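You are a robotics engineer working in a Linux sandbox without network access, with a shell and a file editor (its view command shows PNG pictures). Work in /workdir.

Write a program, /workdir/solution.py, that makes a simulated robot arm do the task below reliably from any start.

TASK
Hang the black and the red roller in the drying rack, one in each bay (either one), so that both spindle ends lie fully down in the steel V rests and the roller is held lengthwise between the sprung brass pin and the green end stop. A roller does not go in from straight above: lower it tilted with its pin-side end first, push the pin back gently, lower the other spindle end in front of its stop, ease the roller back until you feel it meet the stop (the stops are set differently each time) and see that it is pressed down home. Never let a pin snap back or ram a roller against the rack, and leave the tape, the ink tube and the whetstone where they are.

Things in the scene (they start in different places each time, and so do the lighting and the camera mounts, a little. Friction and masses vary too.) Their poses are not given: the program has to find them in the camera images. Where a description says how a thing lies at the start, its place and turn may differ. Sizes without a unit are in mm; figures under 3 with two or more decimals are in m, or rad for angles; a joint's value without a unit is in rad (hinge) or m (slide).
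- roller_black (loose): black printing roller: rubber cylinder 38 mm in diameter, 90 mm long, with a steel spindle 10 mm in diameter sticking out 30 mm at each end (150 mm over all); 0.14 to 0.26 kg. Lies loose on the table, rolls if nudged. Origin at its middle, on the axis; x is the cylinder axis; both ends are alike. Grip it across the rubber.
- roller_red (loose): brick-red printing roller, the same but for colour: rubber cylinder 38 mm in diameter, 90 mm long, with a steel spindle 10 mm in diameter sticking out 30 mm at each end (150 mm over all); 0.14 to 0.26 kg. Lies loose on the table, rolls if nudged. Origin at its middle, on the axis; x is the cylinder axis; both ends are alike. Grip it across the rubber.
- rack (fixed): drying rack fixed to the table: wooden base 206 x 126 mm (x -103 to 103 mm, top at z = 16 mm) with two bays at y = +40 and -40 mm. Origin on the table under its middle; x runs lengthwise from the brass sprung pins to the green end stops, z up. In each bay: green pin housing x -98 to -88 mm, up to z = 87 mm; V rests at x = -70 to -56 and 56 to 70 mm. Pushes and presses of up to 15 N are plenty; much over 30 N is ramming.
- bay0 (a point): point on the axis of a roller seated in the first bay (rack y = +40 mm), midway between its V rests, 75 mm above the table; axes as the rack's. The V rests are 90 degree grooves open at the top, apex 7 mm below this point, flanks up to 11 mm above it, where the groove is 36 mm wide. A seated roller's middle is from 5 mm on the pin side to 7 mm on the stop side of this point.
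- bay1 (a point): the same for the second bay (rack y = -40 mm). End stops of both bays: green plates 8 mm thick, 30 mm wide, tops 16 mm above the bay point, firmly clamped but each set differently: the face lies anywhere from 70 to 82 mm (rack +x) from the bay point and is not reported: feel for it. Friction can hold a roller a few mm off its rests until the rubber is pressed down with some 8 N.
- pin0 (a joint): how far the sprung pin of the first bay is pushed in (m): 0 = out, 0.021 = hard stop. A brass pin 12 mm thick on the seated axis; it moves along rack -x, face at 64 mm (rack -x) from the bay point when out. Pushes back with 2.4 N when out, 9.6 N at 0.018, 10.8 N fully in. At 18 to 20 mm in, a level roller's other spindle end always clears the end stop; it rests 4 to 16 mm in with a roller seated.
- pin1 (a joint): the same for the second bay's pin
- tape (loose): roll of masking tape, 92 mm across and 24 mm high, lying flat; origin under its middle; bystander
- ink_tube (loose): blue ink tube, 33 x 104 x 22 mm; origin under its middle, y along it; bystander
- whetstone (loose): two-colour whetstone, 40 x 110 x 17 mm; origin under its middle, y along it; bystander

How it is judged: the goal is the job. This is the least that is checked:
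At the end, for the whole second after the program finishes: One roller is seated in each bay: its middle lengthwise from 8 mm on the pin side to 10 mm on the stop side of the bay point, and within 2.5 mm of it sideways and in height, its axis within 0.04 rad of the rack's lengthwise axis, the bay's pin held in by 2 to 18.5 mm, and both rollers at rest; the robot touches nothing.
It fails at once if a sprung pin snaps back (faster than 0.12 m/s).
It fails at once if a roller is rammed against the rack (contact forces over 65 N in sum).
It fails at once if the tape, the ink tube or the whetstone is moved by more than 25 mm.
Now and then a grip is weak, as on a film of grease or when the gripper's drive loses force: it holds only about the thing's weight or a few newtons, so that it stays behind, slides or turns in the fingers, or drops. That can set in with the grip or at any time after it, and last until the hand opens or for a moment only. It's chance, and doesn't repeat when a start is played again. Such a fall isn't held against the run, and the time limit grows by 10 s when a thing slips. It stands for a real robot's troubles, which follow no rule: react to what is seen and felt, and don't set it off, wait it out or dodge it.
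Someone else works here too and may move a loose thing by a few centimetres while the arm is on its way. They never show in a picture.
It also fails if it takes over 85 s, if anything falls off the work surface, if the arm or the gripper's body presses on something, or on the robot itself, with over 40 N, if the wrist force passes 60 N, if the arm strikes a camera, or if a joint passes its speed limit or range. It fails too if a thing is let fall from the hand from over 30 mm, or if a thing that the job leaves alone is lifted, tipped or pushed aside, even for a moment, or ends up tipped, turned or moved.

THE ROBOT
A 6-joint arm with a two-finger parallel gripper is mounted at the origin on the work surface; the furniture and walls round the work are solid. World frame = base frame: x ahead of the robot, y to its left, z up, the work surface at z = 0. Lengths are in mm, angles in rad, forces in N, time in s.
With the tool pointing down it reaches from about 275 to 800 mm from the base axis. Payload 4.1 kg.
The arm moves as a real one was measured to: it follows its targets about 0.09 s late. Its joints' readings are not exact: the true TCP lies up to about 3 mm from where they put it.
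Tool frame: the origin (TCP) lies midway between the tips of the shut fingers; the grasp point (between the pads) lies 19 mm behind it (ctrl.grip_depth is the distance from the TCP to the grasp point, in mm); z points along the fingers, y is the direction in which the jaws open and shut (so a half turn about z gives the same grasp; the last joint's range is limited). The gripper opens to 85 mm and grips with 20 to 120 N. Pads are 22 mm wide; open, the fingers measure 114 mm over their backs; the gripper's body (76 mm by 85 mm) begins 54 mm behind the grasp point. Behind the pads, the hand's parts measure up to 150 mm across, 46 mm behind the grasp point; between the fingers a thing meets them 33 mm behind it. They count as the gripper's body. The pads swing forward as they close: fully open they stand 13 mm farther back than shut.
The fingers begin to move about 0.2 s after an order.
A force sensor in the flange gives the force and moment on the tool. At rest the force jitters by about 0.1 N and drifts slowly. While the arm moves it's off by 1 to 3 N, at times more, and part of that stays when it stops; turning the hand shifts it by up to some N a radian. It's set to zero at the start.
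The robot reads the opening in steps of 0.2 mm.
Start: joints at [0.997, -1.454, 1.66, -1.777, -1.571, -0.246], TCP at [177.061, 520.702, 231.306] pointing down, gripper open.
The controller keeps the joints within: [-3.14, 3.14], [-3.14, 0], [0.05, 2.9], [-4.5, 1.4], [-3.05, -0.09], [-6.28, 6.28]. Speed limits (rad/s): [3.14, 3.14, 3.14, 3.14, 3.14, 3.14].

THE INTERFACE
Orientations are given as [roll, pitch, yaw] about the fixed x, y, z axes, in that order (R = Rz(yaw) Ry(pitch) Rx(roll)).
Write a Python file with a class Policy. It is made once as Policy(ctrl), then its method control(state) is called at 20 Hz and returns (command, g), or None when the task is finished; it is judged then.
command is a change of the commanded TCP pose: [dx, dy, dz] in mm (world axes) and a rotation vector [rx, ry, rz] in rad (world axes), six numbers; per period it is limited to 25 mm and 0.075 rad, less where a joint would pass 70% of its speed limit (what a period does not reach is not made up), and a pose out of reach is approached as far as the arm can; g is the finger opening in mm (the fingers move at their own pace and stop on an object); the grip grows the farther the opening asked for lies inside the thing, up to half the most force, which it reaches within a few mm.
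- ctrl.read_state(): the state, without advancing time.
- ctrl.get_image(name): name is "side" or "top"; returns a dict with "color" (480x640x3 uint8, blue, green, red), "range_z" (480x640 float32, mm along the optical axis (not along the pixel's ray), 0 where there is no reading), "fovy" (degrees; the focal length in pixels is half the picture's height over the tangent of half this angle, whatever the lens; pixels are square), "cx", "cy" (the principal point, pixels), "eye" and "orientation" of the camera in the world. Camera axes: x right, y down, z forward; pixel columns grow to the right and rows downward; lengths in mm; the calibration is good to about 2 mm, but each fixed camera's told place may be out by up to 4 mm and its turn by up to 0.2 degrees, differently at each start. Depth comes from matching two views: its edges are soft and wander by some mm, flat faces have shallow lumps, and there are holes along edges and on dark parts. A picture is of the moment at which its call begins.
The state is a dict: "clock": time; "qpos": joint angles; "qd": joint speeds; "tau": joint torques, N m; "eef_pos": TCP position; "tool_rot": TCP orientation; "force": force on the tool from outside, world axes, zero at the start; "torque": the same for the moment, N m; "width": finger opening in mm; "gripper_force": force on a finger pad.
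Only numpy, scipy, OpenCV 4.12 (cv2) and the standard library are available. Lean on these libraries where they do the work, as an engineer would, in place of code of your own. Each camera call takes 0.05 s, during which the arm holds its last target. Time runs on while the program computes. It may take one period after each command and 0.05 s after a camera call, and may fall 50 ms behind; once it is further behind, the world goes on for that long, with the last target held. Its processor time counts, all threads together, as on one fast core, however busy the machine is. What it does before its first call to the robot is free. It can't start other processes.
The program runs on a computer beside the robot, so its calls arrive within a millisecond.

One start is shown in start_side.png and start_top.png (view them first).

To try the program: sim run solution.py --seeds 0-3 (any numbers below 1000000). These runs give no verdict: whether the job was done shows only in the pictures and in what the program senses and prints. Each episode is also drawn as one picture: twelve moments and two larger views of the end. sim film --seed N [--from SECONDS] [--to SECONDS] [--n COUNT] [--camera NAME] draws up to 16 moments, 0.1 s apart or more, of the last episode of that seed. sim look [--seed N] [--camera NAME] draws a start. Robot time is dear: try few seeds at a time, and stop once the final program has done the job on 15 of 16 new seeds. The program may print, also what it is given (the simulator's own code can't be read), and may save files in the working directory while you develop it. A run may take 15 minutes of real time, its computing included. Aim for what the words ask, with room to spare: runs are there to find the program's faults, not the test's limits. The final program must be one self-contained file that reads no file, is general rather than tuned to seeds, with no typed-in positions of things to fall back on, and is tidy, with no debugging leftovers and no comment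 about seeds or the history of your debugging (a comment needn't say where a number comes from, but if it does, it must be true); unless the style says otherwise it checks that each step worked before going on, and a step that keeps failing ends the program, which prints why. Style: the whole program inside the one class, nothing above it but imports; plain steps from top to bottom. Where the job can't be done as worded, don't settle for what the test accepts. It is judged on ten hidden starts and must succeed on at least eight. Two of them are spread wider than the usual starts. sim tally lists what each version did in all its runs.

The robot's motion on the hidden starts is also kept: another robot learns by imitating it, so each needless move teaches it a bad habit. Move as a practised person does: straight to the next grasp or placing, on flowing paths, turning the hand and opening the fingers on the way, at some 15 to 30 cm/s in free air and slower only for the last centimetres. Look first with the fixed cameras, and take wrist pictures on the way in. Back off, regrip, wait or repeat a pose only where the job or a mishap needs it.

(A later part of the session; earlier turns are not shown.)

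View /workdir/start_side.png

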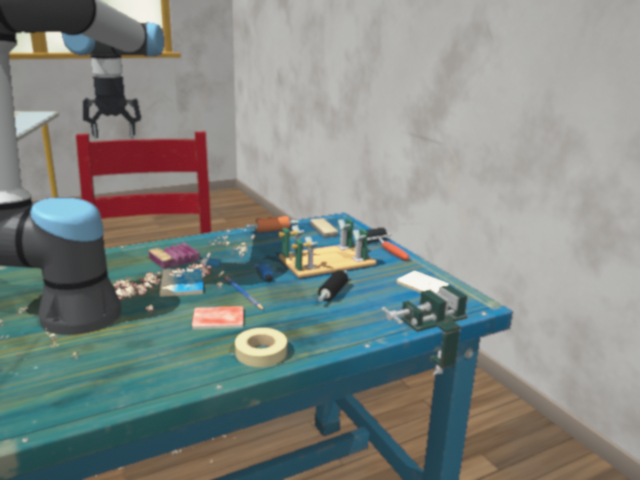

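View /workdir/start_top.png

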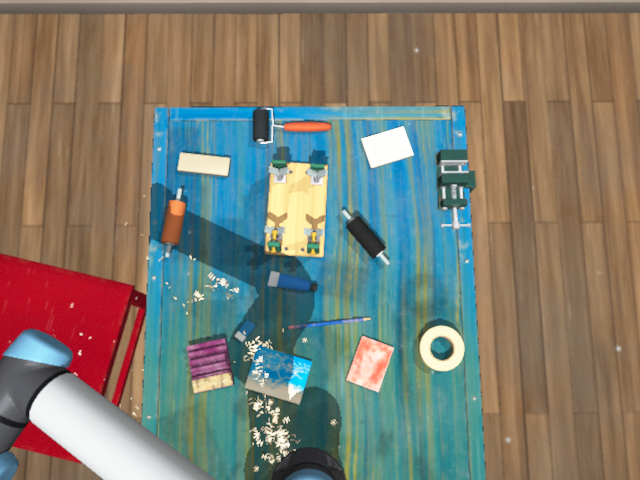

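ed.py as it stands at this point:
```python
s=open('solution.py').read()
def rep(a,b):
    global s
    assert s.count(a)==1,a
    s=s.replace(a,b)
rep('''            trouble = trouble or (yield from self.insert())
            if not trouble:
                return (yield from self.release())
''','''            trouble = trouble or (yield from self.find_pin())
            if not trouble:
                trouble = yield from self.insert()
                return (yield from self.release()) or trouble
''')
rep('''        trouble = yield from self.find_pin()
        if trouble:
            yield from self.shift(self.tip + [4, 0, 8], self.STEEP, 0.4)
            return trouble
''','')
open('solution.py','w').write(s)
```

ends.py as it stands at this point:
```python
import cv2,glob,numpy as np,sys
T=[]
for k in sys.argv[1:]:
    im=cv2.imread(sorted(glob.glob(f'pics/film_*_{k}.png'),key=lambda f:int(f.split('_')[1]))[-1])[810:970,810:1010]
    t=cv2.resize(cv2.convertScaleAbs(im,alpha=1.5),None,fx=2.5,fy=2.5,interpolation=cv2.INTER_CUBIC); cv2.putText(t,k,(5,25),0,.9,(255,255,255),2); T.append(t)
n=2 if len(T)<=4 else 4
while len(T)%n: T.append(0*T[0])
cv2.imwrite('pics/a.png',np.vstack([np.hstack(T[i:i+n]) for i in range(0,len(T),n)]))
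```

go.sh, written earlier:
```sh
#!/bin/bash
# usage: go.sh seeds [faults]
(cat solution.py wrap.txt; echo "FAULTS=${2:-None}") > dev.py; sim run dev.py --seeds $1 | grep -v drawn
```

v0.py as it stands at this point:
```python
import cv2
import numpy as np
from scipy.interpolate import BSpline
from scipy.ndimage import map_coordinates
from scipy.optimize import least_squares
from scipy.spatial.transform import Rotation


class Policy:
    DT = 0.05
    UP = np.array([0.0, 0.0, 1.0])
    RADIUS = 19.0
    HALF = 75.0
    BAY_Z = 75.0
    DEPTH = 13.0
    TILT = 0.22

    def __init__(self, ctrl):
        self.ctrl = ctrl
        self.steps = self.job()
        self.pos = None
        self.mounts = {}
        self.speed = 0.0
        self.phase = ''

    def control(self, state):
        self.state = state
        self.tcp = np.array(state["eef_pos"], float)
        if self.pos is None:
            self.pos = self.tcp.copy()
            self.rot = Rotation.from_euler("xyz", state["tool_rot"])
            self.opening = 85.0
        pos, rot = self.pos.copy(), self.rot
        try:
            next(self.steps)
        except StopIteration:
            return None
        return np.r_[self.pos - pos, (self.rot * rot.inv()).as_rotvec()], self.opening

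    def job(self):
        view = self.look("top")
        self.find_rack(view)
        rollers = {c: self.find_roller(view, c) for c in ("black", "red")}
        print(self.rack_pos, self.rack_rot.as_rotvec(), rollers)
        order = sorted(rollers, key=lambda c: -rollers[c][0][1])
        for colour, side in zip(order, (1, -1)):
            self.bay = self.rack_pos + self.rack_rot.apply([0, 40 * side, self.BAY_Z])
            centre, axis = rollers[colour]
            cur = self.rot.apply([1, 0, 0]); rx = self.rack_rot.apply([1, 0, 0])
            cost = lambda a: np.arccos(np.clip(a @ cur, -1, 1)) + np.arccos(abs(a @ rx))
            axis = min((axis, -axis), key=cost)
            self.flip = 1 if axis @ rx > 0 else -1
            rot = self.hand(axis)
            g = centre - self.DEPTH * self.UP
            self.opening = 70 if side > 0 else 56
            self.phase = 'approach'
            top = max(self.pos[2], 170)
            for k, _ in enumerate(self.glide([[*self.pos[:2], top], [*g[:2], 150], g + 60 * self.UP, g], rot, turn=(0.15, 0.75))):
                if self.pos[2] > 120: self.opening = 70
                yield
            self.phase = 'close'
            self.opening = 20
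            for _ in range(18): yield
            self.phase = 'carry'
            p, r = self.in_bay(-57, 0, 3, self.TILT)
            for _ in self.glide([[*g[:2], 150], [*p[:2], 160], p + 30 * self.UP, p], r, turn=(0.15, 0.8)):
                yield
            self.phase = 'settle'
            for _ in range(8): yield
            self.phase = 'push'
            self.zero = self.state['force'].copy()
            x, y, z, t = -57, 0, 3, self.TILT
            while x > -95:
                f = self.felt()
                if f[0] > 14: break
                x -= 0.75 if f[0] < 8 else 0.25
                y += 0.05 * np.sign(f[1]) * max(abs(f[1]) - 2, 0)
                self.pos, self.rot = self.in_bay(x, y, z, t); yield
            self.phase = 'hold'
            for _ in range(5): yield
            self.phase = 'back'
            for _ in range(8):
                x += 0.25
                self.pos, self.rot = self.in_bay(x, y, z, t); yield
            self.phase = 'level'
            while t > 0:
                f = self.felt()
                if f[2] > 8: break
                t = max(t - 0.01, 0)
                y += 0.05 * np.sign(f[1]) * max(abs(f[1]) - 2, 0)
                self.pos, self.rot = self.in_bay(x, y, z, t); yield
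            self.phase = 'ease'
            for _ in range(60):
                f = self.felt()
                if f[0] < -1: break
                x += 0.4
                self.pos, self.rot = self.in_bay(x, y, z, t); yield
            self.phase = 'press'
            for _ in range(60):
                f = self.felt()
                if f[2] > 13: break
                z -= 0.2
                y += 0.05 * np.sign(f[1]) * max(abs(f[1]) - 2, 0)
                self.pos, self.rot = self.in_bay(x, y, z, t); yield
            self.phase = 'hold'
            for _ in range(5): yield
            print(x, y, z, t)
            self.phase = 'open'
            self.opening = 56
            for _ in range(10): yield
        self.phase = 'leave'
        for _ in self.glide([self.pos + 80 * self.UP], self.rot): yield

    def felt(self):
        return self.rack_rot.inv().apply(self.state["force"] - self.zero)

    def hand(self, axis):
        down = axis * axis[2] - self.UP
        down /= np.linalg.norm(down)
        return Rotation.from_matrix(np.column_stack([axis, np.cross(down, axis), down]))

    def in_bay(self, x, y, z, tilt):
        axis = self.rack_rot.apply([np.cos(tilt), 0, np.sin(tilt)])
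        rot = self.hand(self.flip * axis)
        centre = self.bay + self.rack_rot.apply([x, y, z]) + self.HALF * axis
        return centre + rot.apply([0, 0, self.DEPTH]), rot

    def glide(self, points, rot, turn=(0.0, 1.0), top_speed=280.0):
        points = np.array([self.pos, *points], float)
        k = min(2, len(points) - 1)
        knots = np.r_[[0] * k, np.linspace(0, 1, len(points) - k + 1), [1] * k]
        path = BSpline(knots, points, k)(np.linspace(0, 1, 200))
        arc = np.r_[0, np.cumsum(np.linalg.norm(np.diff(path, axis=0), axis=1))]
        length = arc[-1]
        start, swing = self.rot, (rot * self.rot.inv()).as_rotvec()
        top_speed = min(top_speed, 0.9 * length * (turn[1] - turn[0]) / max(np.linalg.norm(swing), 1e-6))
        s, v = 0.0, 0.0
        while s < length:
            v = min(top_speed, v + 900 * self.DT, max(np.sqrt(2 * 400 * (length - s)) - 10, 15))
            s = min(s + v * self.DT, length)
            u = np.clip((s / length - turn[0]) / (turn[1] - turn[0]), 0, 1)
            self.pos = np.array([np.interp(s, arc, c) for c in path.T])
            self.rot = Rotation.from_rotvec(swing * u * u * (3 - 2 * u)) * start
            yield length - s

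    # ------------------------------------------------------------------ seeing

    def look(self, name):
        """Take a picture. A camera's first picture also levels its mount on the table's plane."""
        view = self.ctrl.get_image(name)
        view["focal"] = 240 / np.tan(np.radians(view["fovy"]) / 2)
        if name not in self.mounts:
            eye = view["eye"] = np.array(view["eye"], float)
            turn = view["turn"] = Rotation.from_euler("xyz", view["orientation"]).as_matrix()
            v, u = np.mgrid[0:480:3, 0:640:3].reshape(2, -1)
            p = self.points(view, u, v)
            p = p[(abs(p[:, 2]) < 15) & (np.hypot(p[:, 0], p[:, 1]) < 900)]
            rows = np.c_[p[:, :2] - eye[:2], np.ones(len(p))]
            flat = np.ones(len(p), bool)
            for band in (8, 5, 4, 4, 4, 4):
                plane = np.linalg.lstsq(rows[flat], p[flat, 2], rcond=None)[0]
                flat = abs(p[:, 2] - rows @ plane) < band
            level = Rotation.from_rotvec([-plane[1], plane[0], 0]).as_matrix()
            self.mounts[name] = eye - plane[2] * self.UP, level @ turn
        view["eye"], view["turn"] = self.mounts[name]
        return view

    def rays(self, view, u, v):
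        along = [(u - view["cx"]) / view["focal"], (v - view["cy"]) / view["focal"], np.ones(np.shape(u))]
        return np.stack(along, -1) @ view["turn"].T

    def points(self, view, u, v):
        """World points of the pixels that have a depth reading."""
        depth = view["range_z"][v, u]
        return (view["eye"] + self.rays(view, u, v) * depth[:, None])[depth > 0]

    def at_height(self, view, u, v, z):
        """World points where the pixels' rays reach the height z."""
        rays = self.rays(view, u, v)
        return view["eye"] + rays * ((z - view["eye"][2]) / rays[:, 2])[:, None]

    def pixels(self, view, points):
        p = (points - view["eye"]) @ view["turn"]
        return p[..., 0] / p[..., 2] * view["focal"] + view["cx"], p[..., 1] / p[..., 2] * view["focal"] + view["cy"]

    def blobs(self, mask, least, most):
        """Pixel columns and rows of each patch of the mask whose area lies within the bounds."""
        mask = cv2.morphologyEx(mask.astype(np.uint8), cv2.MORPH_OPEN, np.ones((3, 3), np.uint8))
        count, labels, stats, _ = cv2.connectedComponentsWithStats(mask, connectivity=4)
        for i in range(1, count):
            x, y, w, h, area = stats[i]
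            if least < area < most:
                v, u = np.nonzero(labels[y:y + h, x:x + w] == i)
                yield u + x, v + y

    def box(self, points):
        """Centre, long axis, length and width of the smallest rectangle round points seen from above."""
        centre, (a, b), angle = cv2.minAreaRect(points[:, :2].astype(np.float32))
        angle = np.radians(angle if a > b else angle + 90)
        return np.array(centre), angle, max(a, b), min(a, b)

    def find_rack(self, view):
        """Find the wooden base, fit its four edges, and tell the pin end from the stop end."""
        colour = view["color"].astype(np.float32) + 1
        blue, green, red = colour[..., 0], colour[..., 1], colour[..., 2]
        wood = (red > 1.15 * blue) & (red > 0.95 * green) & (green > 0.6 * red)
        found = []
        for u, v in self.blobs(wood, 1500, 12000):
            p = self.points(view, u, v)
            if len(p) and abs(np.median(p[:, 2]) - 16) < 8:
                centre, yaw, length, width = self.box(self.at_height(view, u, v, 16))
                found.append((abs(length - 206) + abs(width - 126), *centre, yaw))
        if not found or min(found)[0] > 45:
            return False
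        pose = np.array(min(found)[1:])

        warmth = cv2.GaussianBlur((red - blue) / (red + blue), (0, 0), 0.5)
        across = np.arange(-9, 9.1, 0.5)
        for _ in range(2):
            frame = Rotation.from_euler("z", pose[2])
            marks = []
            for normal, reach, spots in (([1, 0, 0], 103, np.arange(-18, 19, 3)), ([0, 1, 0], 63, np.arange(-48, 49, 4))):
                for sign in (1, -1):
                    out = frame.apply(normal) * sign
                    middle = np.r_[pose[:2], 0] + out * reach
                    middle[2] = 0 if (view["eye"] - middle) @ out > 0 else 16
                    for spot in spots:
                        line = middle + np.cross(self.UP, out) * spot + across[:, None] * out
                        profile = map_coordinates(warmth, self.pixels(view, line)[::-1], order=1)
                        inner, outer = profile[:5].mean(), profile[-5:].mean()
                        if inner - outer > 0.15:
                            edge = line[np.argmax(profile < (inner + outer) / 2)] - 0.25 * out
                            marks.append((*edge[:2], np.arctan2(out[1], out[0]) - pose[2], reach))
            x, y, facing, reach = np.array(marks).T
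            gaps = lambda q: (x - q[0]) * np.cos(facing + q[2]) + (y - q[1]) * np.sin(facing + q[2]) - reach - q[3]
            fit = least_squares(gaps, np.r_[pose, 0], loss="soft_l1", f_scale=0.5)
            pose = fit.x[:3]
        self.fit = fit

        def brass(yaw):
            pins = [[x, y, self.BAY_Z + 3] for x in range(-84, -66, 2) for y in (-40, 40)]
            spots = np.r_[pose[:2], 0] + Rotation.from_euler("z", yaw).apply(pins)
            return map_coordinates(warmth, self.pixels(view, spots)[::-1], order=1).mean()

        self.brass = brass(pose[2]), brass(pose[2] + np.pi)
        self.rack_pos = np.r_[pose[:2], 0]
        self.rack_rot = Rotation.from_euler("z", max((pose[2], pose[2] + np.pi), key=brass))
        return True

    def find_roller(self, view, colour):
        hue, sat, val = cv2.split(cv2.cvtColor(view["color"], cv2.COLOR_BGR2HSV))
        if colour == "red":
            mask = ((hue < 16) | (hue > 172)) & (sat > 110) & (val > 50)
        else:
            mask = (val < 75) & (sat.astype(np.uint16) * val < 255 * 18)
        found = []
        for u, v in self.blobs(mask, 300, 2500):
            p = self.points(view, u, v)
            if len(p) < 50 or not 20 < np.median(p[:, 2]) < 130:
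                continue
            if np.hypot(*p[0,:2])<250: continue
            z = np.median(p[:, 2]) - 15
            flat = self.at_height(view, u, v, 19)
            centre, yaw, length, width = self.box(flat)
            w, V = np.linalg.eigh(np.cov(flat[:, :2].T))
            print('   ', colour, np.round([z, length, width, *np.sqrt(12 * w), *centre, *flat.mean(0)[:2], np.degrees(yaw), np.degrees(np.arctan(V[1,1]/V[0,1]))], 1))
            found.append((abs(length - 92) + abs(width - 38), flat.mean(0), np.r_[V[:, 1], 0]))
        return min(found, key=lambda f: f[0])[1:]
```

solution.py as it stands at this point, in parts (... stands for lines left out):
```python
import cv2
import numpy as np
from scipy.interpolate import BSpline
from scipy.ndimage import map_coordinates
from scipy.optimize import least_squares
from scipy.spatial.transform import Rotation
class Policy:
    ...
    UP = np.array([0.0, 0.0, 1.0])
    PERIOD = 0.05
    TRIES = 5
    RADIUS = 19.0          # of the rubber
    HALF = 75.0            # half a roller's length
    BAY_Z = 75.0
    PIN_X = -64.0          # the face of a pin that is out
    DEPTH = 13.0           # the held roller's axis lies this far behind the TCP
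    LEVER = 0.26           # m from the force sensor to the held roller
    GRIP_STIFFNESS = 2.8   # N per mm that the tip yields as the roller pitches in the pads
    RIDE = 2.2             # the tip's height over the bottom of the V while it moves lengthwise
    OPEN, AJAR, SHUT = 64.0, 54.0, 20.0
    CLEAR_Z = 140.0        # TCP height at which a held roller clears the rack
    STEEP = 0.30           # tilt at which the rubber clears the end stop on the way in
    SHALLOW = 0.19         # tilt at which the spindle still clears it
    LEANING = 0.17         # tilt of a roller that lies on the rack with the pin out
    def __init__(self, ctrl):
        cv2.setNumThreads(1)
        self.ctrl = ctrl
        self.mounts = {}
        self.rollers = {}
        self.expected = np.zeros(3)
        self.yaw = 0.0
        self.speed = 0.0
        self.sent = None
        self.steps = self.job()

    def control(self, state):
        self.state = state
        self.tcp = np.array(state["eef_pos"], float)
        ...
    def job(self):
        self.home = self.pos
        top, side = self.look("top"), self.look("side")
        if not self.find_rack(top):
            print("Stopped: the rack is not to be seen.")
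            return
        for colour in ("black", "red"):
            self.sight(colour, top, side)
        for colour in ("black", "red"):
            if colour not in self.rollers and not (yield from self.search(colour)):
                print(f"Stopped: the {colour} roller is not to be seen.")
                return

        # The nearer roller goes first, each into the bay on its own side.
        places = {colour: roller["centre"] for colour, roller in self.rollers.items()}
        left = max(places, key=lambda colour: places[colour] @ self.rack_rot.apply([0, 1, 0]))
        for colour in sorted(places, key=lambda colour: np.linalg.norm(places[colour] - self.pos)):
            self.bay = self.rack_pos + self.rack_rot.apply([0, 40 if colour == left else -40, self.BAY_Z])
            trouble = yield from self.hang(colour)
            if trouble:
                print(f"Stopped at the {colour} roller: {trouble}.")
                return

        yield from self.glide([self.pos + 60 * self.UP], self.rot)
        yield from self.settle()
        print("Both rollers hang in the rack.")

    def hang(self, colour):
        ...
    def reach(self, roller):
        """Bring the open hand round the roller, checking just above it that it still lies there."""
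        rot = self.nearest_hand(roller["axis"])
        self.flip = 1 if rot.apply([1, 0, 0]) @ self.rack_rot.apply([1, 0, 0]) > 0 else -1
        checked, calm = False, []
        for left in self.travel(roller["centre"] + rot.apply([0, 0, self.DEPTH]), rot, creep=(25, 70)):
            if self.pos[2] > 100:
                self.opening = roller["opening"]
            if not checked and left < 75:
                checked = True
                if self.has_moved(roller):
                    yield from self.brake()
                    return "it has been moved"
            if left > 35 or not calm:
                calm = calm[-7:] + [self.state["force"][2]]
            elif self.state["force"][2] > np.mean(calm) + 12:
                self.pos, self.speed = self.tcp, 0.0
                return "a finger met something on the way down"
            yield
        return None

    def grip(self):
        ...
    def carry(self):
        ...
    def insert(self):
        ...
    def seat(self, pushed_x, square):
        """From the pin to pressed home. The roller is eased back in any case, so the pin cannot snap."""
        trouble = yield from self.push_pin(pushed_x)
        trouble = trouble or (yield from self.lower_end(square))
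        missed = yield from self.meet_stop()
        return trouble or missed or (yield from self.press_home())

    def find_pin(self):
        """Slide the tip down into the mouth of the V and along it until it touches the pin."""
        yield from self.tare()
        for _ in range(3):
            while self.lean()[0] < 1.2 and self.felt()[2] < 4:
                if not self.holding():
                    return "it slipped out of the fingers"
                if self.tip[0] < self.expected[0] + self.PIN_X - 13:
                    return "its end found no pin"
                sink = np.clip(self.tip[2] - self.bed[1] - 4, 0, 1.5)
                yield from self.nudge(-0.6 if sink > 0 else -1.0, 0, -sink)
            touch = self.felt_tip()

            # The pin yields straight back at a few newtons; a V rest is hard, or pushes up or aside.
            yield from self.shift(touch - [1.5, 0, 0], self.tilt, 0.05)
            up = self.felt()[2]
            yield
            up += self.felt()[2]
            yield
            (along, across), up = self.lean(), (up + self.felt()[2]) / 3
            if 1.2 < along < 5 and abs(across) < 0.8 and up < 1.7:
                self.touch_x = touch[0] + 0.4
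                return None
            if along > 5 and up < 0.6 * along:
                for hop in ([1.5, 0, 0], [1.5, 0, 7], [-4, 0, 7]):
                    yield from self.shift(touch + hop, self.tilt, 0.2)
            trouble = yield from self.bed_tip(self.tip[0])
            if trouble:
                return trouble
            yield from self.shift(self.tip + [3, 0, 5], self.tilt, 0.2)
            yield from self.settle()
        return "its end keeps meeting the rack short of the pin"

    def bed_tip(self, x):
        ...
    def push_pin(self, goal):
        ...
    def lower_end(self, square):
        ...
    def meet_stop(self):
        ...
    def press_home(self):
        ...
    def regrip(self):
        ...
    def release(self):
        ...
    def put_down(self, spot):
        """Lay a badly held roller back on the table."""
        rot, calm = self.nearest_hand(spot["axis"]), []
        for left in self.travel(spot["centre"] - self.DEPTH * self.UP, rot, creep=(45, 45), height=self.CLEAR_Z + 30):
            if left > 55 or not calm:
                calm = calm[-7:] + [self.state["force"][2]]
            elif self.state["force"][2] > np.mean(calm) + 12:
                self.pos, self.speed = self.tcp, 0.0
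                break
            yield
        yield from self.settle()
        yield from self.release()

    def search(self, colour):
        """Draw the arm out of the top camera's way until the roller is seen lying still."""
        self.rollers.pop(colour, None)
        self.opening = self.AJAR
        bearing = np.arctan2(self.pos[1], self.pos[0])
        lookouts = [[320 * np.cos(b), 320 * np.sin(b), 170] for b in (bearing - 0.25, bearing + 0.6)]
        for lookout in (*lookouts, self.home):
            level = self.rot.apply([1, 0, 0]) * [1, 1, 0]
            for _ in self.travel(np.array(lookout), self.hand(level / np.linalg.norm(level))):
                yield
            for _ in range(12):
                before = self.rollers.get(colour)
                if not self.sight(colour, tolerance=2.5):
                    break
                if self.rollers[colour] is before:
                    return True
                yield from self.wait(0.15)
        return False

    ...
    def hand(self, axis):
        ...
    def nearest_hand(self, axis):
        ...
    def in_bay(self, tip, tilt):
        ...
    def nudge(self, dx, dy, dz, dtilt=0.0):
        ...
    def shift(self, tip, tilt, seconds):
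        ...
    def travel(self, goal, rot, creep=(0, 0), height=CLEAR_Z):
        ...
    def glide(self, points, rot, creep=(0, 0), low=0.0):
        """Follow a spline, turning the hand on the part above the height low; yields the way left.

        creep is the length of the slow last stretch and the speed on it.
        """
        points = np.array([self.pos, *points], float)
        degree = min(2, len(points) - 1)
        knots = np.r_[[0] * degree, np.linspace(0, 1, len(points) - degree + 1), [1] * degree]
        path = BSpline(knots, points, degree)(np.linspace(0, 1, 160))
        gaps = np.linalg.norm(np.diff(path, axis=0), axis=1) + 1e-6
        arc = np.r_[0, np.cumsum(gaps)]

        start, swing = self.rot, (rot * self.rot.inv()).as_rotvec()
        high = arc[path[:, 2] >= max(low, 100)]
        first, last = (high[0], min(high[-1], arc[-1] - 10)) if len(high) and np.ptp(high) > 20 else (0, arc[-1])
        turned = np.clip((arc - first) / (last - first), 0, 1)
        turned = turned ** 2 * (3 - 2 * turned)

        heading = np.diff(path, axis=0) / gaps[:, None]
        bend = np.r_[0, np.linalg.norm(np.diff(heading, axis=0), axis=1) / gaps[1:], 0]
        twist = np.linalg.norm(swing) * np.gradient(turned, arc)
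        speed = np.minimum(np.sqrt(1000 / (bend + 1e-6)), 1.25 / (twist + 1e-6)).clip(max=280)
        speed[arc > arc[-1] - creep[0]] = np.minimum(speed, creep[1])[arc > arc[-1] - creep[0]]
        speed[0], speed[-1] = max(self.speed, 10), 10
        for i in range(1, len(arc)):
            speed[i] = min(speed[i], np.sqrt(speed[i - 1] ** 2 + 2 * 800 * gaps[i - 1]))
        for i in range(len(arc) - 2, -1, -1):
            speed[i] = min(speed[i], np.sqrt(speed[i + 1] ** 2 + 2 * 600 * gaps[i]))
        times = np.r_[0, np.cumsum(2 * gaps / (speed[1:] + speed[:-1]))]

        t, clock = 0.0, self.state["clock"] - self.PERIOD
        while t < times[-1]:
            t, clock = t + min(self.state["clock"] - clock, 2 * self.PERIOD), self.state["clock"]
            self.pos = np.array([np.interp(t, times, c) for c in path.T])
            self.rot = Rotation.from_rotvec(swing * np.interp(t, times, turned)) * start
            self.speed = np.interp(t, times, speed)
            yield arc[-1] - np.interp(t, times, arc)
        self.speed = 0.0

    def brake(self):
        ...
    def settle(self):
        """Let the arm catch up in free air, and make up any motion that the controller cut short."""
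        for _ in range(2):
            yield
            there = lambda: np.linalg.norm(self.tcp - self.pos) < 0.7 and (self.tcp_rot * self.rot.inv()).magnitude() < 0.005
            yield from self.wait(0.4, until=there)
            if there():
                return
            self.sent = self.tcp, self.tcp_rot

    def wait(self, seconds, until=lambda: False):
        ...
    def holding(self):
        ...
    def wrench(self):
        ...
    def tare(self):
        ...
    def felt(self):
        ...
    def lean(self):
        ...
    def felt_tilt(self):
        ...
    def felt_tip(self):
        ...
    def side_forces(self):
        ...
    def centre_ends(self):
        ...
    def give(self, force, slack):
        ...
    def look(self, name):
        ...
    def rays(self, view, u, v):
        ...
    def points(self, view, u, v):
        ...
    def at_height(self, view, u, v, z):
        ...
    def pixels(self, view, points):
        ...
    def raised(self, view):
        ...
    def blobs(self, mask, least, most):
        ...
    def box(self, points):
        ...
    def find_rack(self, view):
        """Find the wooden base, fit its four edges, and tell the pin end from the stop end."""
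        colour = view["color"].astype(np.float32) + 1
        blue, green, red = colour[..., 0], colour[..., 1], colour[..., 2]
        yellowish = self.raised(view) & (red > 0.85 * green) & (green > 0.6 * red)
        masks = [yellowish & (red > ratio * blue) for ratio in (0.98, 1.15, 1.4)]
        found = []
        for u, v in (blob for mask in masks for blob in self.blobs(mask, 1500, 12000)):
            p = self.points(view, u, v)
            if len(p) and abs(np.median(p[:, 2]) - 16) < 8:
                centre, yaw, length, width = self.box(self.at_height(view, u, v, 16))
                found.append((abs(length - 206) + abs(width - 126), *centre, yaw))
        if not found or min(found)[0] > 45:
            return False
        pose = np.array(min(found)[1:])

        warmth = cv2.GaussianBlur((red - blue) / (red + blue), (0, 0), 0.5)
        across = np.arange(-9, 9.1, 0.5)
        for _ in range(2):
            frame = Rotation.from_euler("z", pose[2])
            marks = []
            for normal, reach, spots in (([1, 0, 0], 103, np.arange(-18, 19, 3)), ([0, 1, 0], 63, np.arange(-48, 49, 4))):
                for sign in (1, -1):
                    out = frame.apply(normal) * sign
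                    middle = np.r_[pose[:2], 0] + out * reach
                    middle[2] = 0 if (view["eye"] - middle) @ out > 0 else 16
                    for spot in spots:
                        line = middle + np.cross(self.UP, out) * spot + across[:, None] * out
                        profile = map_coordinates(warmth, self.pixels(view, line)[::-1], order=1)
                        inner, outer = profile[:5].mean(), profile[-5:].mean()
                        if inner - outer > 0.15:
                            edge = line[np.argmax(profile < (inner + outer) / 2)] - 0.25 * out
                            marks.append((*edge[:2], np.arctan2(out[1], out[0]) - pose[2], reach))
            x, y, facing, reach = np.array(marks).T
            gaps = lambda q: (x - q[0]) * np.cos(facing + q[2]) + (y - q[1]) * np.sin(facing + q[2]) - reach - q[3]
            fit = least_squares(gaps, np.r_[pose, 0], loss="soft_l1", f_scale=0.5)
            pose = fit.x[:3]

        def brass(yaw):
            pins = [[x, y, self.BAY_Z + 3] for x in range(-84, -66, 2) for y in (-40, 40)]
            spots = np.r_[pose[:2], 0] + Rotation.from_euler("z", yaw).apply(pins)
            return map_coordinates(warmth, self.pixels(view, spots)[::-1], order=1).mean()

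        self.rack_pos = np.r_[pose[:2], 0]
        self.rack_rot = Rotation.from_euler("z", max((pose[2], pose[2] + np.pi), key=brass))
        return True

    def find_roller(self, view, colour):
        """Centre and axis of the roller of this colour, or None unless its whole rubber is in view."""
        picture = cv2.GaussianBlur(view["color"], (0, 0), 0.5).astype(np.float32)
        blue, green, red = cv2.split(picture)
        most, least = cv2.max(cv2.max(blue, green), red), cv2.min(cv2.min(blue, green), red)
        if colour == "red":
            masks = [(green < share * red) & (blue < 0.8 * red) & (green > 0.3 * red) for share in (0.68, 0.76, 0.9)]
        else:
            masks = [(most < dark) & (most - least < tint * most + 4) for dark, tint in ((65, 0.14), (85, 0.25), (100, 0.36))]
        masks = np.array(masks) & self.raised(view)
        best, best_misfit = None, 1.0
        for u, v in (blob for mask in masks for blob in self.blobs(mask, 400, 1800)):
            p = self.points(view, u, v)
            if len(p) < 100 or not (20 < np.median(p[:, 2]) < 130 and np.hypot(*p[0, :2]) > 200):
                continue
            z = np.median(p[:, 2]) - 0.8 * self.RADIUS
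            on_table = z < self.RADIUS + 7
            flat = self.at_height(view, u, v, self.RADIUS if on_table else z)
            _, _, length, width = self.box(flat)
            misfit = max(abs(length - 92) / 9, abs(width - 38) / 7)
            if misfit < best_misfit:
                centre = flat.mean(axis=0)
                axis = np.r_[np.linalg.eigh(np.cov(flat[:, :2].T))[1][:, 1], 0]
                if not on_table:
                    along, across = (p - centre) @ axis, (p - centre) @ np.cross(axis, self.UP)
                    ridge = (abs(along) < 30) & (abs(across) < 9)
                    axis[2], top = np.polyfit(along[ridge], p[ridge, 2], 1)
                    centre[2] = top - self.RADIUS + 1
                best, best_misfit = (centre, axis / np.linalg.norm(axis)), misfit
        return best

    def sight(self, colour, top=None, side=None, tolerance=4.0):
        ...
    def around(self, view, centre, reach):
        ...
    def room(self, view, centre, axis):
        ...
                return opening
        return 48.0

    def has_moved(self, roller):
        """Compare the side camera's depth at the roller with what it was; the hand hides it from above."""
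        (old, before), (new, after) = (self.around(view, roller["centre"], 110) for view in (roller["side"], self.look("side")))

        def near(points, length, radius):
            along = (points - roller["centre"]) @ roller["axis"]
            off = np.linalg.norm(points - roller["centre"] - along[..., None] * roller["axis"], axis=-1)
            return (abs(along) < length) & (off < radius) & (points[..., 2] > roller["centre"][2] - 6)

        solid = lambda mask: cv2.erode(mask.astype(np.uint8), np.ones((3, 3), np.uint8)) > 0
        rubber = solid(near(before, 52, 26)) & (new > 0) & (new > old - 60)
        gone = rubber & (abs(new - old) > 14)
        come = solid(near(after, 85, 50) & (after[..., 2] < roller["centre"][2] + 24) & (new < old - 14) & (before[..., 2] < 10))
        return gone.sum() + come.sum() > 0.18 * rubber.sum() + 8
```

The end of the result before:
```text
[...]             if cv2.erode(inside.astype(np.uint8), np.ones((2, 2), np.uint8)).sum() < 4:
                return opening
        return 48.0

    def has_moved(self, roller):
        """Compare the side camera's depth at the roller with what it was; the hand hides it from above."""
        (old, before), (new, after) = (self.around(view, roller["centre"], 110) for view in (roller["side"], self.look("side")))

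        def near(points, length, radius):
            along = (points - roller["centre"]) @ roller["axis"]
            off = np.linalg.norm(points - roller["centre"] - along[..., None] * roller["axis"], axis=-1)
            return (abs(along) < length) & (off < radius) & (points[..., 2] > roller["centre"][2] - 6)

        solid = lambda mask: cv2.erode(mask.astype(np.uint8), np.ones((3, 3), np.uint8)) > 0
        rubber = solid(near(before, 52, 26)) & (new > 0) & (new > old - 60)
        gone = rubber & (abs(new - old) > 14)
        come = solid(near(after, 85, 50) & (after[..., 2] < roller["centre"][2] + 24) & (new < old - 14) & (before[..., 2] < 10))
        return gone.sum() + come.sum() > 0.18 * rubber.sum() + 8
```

```bash
cd /workdir; cat > ed.py <<'E'
s=open('solution.py').read()
def rep(a,b,n=1):
    global s
    assert s.count(a)==n,(a,s.count(a))
    s=s.replace(a,b)
def sub(name,nxt,new):
    global s
    a=s.index(f'    def {name}(self'); b=s.index(f'    def {nxt}(self'); s=s[:a]+new+s[b:]
rep("while self.lean()[0] < 1.2 and","while self.lean()[0] < 0.8 and")
rep('''            # The pin yields straight back at a few newtons; a V rest is hard, or pushes up or aside.
''','''            # The pin yields straight back at a few newtons; a V rest is hard, or pushes up or aside.
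            # A weak grip yields before either does, and then only the place tells them apart.
''')
rep('''            if 1.2 < along < 5 and abs(across) < 0.8 and up < 1.7:
''','''            at_pin = along > 2.2 or touch[0] < self.expected[0] + self.PIN_X + 4.5
            if at_pin and along < 5 and abs(across) < 0.8 and up < 1.7:
''')
rep('''"""From the pin to pressed home. The roller is eased back in any case, so the pin cannot snap."""''','''"""From the pin to pressed home. Even after trouble the roller is eased back, to unload the hand."""''')
rep("        self.expected = np.zeros(3)\n        self.yaw = 0.0\n        self.speed = 0.0\n","        self.expected = np.zeros(3)    # how far the rack was felt to lie from where it was seen\n        self.yaw = 0.0                 # the same for its turn\n")
rep("self.pos, self.speed = self.tcp, 0.0","self.pos = self.tcp",2)
rep("speed[0], speed[-1] = max(self.speed, 10), 10","speed[[0, -1]] = 10")
rep("            self.speed = np.interp(t, times, speed)\n","")
rep("        self.speed = 0.0\n","",2)
rep("        speed[arc > arc[-1] - creep[0]] = np.minimum(speed, creep[1])[arc > arc[-1] - creep[0]]\n","        speed = np.where(arc > arc[-1] - creep[0], np.minimum(speed, creep[1]), speed)\n")
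rep('''        for _ in range(2):
            yield
            there = lambda: np.linalg.norm(self.tcp - self.pos) < 0.7 and (self.tcp_rot * self.rot.inv()).magnitude() < 0.005
''','''        def there():
            return np.linalg.norm(self.tcp - self.pos) < 0.7 and (self.tcp_rot * self.rot.inv()).magnitude() < 0.005

        for _ in range(2):
            yield
''')
sub('sight','around','''    def note(self, colour, top, side):
        """Record where a roller lies, with the side picture to compare against later. False if it is hidden."""
        found = self.find_roller(top, colour)
        if found:
            centre, axis = found
            self.rollers[colour] = {"centre": centre, "axis": axis, "side": side, "opening": self.room(top, *found)}
        return bool(found)

''')
rep("            self.sight(colour, top, side)\n","            self.note(colour, top, side)\n")
rep("        self.rollers.pop(colour, None)\n","")
rep('''            for _ in range(12):
                before = self.rollers.get(colour)
                if not self.sight(colour, tolerance=2.5):
                    break
                if self.rollers[colour] is before:
                    return True
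                yield from self.wait(0.15)
''','''            earlier = self.find_roller(self.look("top"), colour)
            for _ in range(15):
                yield
                if not self.note(colour, self.look("top"), self.look("side")):
                    break
                centre = self.rollers[colour]["centre"]
                if earlier and np.linalg.norm((centre - earlier[0])[:2]) < 1.5:
                    return True
                earlier = centre, self.rollers[colour]["axis"]
''')
rep('''        (old, before), (new, after) = (self.around(view, roller["centre"], 110) for view in (roller["side"], self.look("side")))
''','''        centre, axis = roller["centre"], roller["axis"]
        old, before = self.around(roller["side"], centre, 110)
        new, after = self.around(self.look("side"), centre, 110)
''')
a=s.index("        def near(points"); s=s[:a]+'''        def near(points, length, radius):
            along = (points - centre) @ axis
            off = np.linalg.norm(points - centre - along[..., None] * axis, axis=-1)
            return (abs(along) < length) & (off < radius) & (points[..., 2] > centre[2] - 6)

        def solid(mask):
            return cv2.erode(mask.astype(np.uint8), np.ones((3, 3), np.uint8)) > 0

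        rubber = solid(near(before, 52, 26)) & (new > 0) & (new > old - 60)
        gone = rubber & (abs(new - old) > 14)
        risen = (before[..., 2] < 10) & (new < old - 14) & (after[..., 2] < centre[2] + 24)
        come = solid(risen & near(after, 85, 50))
        return gone.sum() + come.sum() > 0.18 * rubber.sum() + 8
'''
rep('''            masks = [(most < dark) & (most - least < tint * most + 4) for dark, tint in ((65, 0.14), (85, 0.25), (100, 0.36))]''','''            limits = (65, 0.14), (85, 0.25), (100, 0.36)
            masks = [(most < dark) & (most - least < tint * most + 4) for dark, tint in limits]''')
rep('''            for normal, reach, spots in (([1, 0, 0], 103, np.arange(-18, 19, 3)), ([0, 1, 0], 63, np.arange(-48, 49, 4))):''','''            for normal, reach, spots in (([1, 0, 0], 103, range(-18, 19, 3)), ([0, 1, 0], 63, range(-48, 49, 4))):''')
rep('''                    middle[2] = 0 if (view["eye"] - middle) @ out > 0 else 16
''','''                    # On a side that faces the camera the outline is the lower edge, elsewhere the upper.
                    middle[2] = 0 if (view["eye"] - middle) @ out > 0 else 16
''')
rep('''        self.steps = self.job()

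    def control(self, state):
''','''        self.steps = self.job()

    def control(self, state):
        """Run the job for one period and move towards the wanted pose, within the controller's limits."""
''')
open('solution.py','w').write(s)
E
python3 ed.py; sed -i 's/^(cat solution.py wrap.txt;/(sed "s\/^        return gone.sum() + come.sum() >\/        print(\\"  side\\", gone.sum(), come.sum(), rubber.sum(), roller[\\"opening\\"], centre.round()); return gone.sum() + come.sum() >\/" solution.py; cat wrap.txt;/' go.sh; sed -i 's/ stop {np.round(s.hist,1).tolist()}/ stop {np.round(s.hist[1:],1).tolist()}/' wrap.txt; awk 'length>120' solution.py; ./go.sh 100-107; python3 ends.py 100 101 102 103 104 105 106 107
```

View /workdir/pics/a.png

```text
seed 100: ran (25.2 s)
  peaks (forces smoothed over 0.04 s; joint_speed as a share of its limit): {'wrist_N': 14.0, 'joint_speed': 0.56}
  printed:
      side 0 0 167 64.0 [425. 249.  19.]
      t=11.7 press None touch -65.0 bed [ 3.1 -1. ] tip [-72.4   3.3   0.8] tilt 0.000 felt [-2.8  1.4 14.5] pin 7.4 yaw -0.0005 stop [[-72.9, 3.1], [-72.3, -3.2]]
      side 1 0 380 64.0 [ 449. -242.   19.]
      t=22.9 press None touch -66.5 bed [ 3.9 -1.7] tip [-75.5   3.9   0.2] tilt 0.000 felt [-2.  -0.2 14.8] pin 9.0 yaw -0.0019 stop [[-75.6, 2.0], [-75.3, -8.9]]
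    Both rollers hang in the rack.
    log 554_0 yaw -0.2
seed 101: ran (24.12 s, 0.12 s of it while the program computed)
  peaks (forces smoothed over 0.04 s; joint_speed as a share of its limit): {'wrist_N': 14.24, 'joint_speed': 0.29}
  printed:
      side 14 0 110 64.0 [489. 200.  19.]
      t=11.7 press None touch -62.0 bed [-1.4 -0.9] tip [-69.2  -1.6   0.1] tilt 0.000 felt [-2.5  1.3 14.9] pin 7.2 yaw 0.0006 stop [[-69.2, 3.0], [-69.0, -8.1]]
      side 0 0 332 64.0 [ 558. -184.   19.]
      t=21.9 press None touch -62.9 bed [-1.8 -0.5] tip [-71.9  -1.8   0.2] tilt 0.000 felt [-2.9  1.1 14.4] pin 9.0 yaw -0.0000 stop [[-72.1, 3.6], [-71.7, -5.1]]
    Both rollers hang in the rack.
    log 589_-16 yaw 0.04
seed 102: ran (26.3 s, 0.05 s of it while the program computed)
  peaks (forces smoothed over 0.04 s; joint_speed as a share of its limit): {'wrist_N': 14.32, 'joint_speed': 0.57}; upsets: ['roller_black was moved 26 mm at 11.7 s']
  printed:
      side 3 0 172 64.0 [430. 225.  19.]
      t=10.6 press None touch -61.9 bed [1.2 0.1] tip [-71.9   1.4   0.8] tilt 0.000 felt [-2.5  0.1 14.8] pin 10.0 yaw -0.0025 stop [[-72.2, 5.5], [-71.9, -3.3]]
      side 319 242 373 64.0 [ 478. -210.   19.]
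    The black roller: it has been moved.
      side 5 0 341 64.0 [ 452. -202.   19.]
      t=24.1 press None touch -64.7 bed [1.6 0.9] tip [-79.7   1.7   2.3] tilt 0.027 felt [-2.6  0.5 14.9] pin 14.9 yaw -0.0041 stop [[-79.8, 3.1], [-79.6, -5.2]]
    Both rollers hang in the rack.
    log 524_32 yaw -0.08
seed 103: ran (28.6 s)
  peaks (forces smoothed over 0.04 s; joint_speed as a share of its limit): {'wrist_N': 14.74, 'joint_speed': 0.54}; upsets: ['roller_black was moved 18 mm at 1.0 s']
  printed:
      side 45 0 109 64.0 [414. 197.  19.]
    The black roller: it has been moved.
      side 4 0 144 64.0 [415. 180.  19.]
      t=16.2 press None touch -59.4 bed [-4.8  0.8] tip [-70.4  -4.7   1.9] tilt 0.000 felt [-2.3  1.5 14.7] pin 10.9 yaw 0.0022 stop [[-70.4, -0.4], [-70.2, -6.3]]
      side 8 0 449 64.0 [ 458. -276.   19.]
      t=26.4 press None touch -62.4 bed [-3.7 -0.7] tip [-76.5  -3.4   0.3] tilt 0.000 felt [-1.5  1.9 14.3] pin 14.1 yaw 0.0017 stop [[-76.6, 4.3], [-76.4, -3.4]]
    Both rollers hang in the rack.
    log 504_-123 yaw 0.16
seed 104: ran (22.95 s)
  peaks (forces smoothed over 0.04 s; joint_speed as a share of its limit): {'wrist_N': 13.13, 'joint_speed': 0.34}
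  printed:
      side 4 0 156 64.0 [413. 174.  19.]
      t=10.5 press None touch -58.9 bed [-0.5  1.8] tip [-69.7  -0.6   2.9] tilt 0.000 felt [-2.5 -1.  15. ] pin 10.8 yaw -0.0007 stop [[-69.7, 1.1], [-69.5, -6.0]]
      side 0 0 569 64.0 [ 423. -203.   19.]
      t=20.7 press None touch -63.3 bed [-0.5 -0.4] tip [-77.   -0.5   0.8] tilt 0.000 felt [-2.5  0.4 14.2] pin 13.7 yaw -0.0014 stop [[-77.1, 2.2], [-76.9, -5.6]]
    Both rollers hang in the rack.
    log 581_-21 yaw -0.16
seed 105: ran (27.77 s, 0.07 s of it while the program computed)
  peaks (forces smoothed over 0.04 s; joint_speed as a share of its limit): {'wrist_N': 14.92, 'joint_speed': 0.4}; upsets: ['roller_black was moved 29 mm at 12.7 s']
  printed:
      side 0 0 66 64.0 [489. 215.  19.]
      t=11.0 press None touch -61.8 bed [-2.6 -0.3] tip [-75.9  -2.8   0.9] tilt 0.000 felt [-2.4 -0.1 14.7] pin 14.0 yaw 0.0011 stop [[-76.0, 2.6], [-75.8, -3.9]]
      side 121 17 195 64.0 [ 432. -277.   19.]
    The black roller: it has been moved.
      side 2 0 201 64.0 [ 454. -258.   19.]
      t=25.5 press None touch -60.9 bed [-1.2 -0.3] tip [-69.4  -1.3   1. ] tilt 0.000 felt [-2.7  1.4 14.7] pin 8.5 yaw 0.0008 stop [[-69.4, 2.0], [-69.3, -4.6]]
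    Both rollers hang in the rack.
    log 586_34 yaw -0.01
seed 106: ran (25.11 s, 0.06 s of it while the program computed)
  peaks (forces smoothed over 0.04 s; joint_speed as a share of its limit): {'wrist_N': 13.75, 'joint_speed': 0.57}
  printed:
      side 1 0 25 64.0 [558. 153.  19.]
      t=11.9 press None touch -65.0 bed [ 3.4 -1.8] tip [-81.5   3.2   0.1] tilt 0.027 felt [-2.1 -0.6 13.5] pin 16.6 yaw 0.0015 stop [[-81.6, 1.2], [-81.4, -6.0]]
      side 1 0 433 64.0 [ 386. -245.   19.]
      t=22.9 press None touch -63.5 bed [ 3.3 -1.7] tip [-72.5   3.1  -0.7] tilt 0.034 felt [-2.4  1.3 15. ] pin 9.0 yaw 0.0030 stop [[-72.7, 3.7], [-72.4, -5.7]]
    Both rollers hang in the rack.
    log 587_-32 yaw -0.04
seed 107: ran (24.05 s)
  peaks (forces smoothed over 0.04 s; joint_speed as a share of its limit): {'wrist_N': 13.72, 'joint_speed': 0.55}
  printed:
      side 1 0 256 64.0 [427. 216.  19.]
      t=10.6 press None touch -62.8 bed [ 0.3 -0.2] tip [-68.9   0.4   1.2] tilt 0.000 felt [-2.8  0.9 14.8] pin 6.1 yaw 0.0001 stop [[-69.1, 3.8], [-68.7, -5.2]]
      side 6 0 394 64.0 [ 424. -182.   19.]
      t=21.8 press None touch -63.4 bed [ 0.4 -0.6] tip [-69.9   0.4   1.1] tilt 0.000 felt [-2.4  1.4 14.2] pin 6.5 yaw 0.0021 stop [[-70.1, 3.0], [-69.7, -6.1]]
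    Both rollers hang in the rack.
    log 575_-10 yaw 0.09
8 run
```

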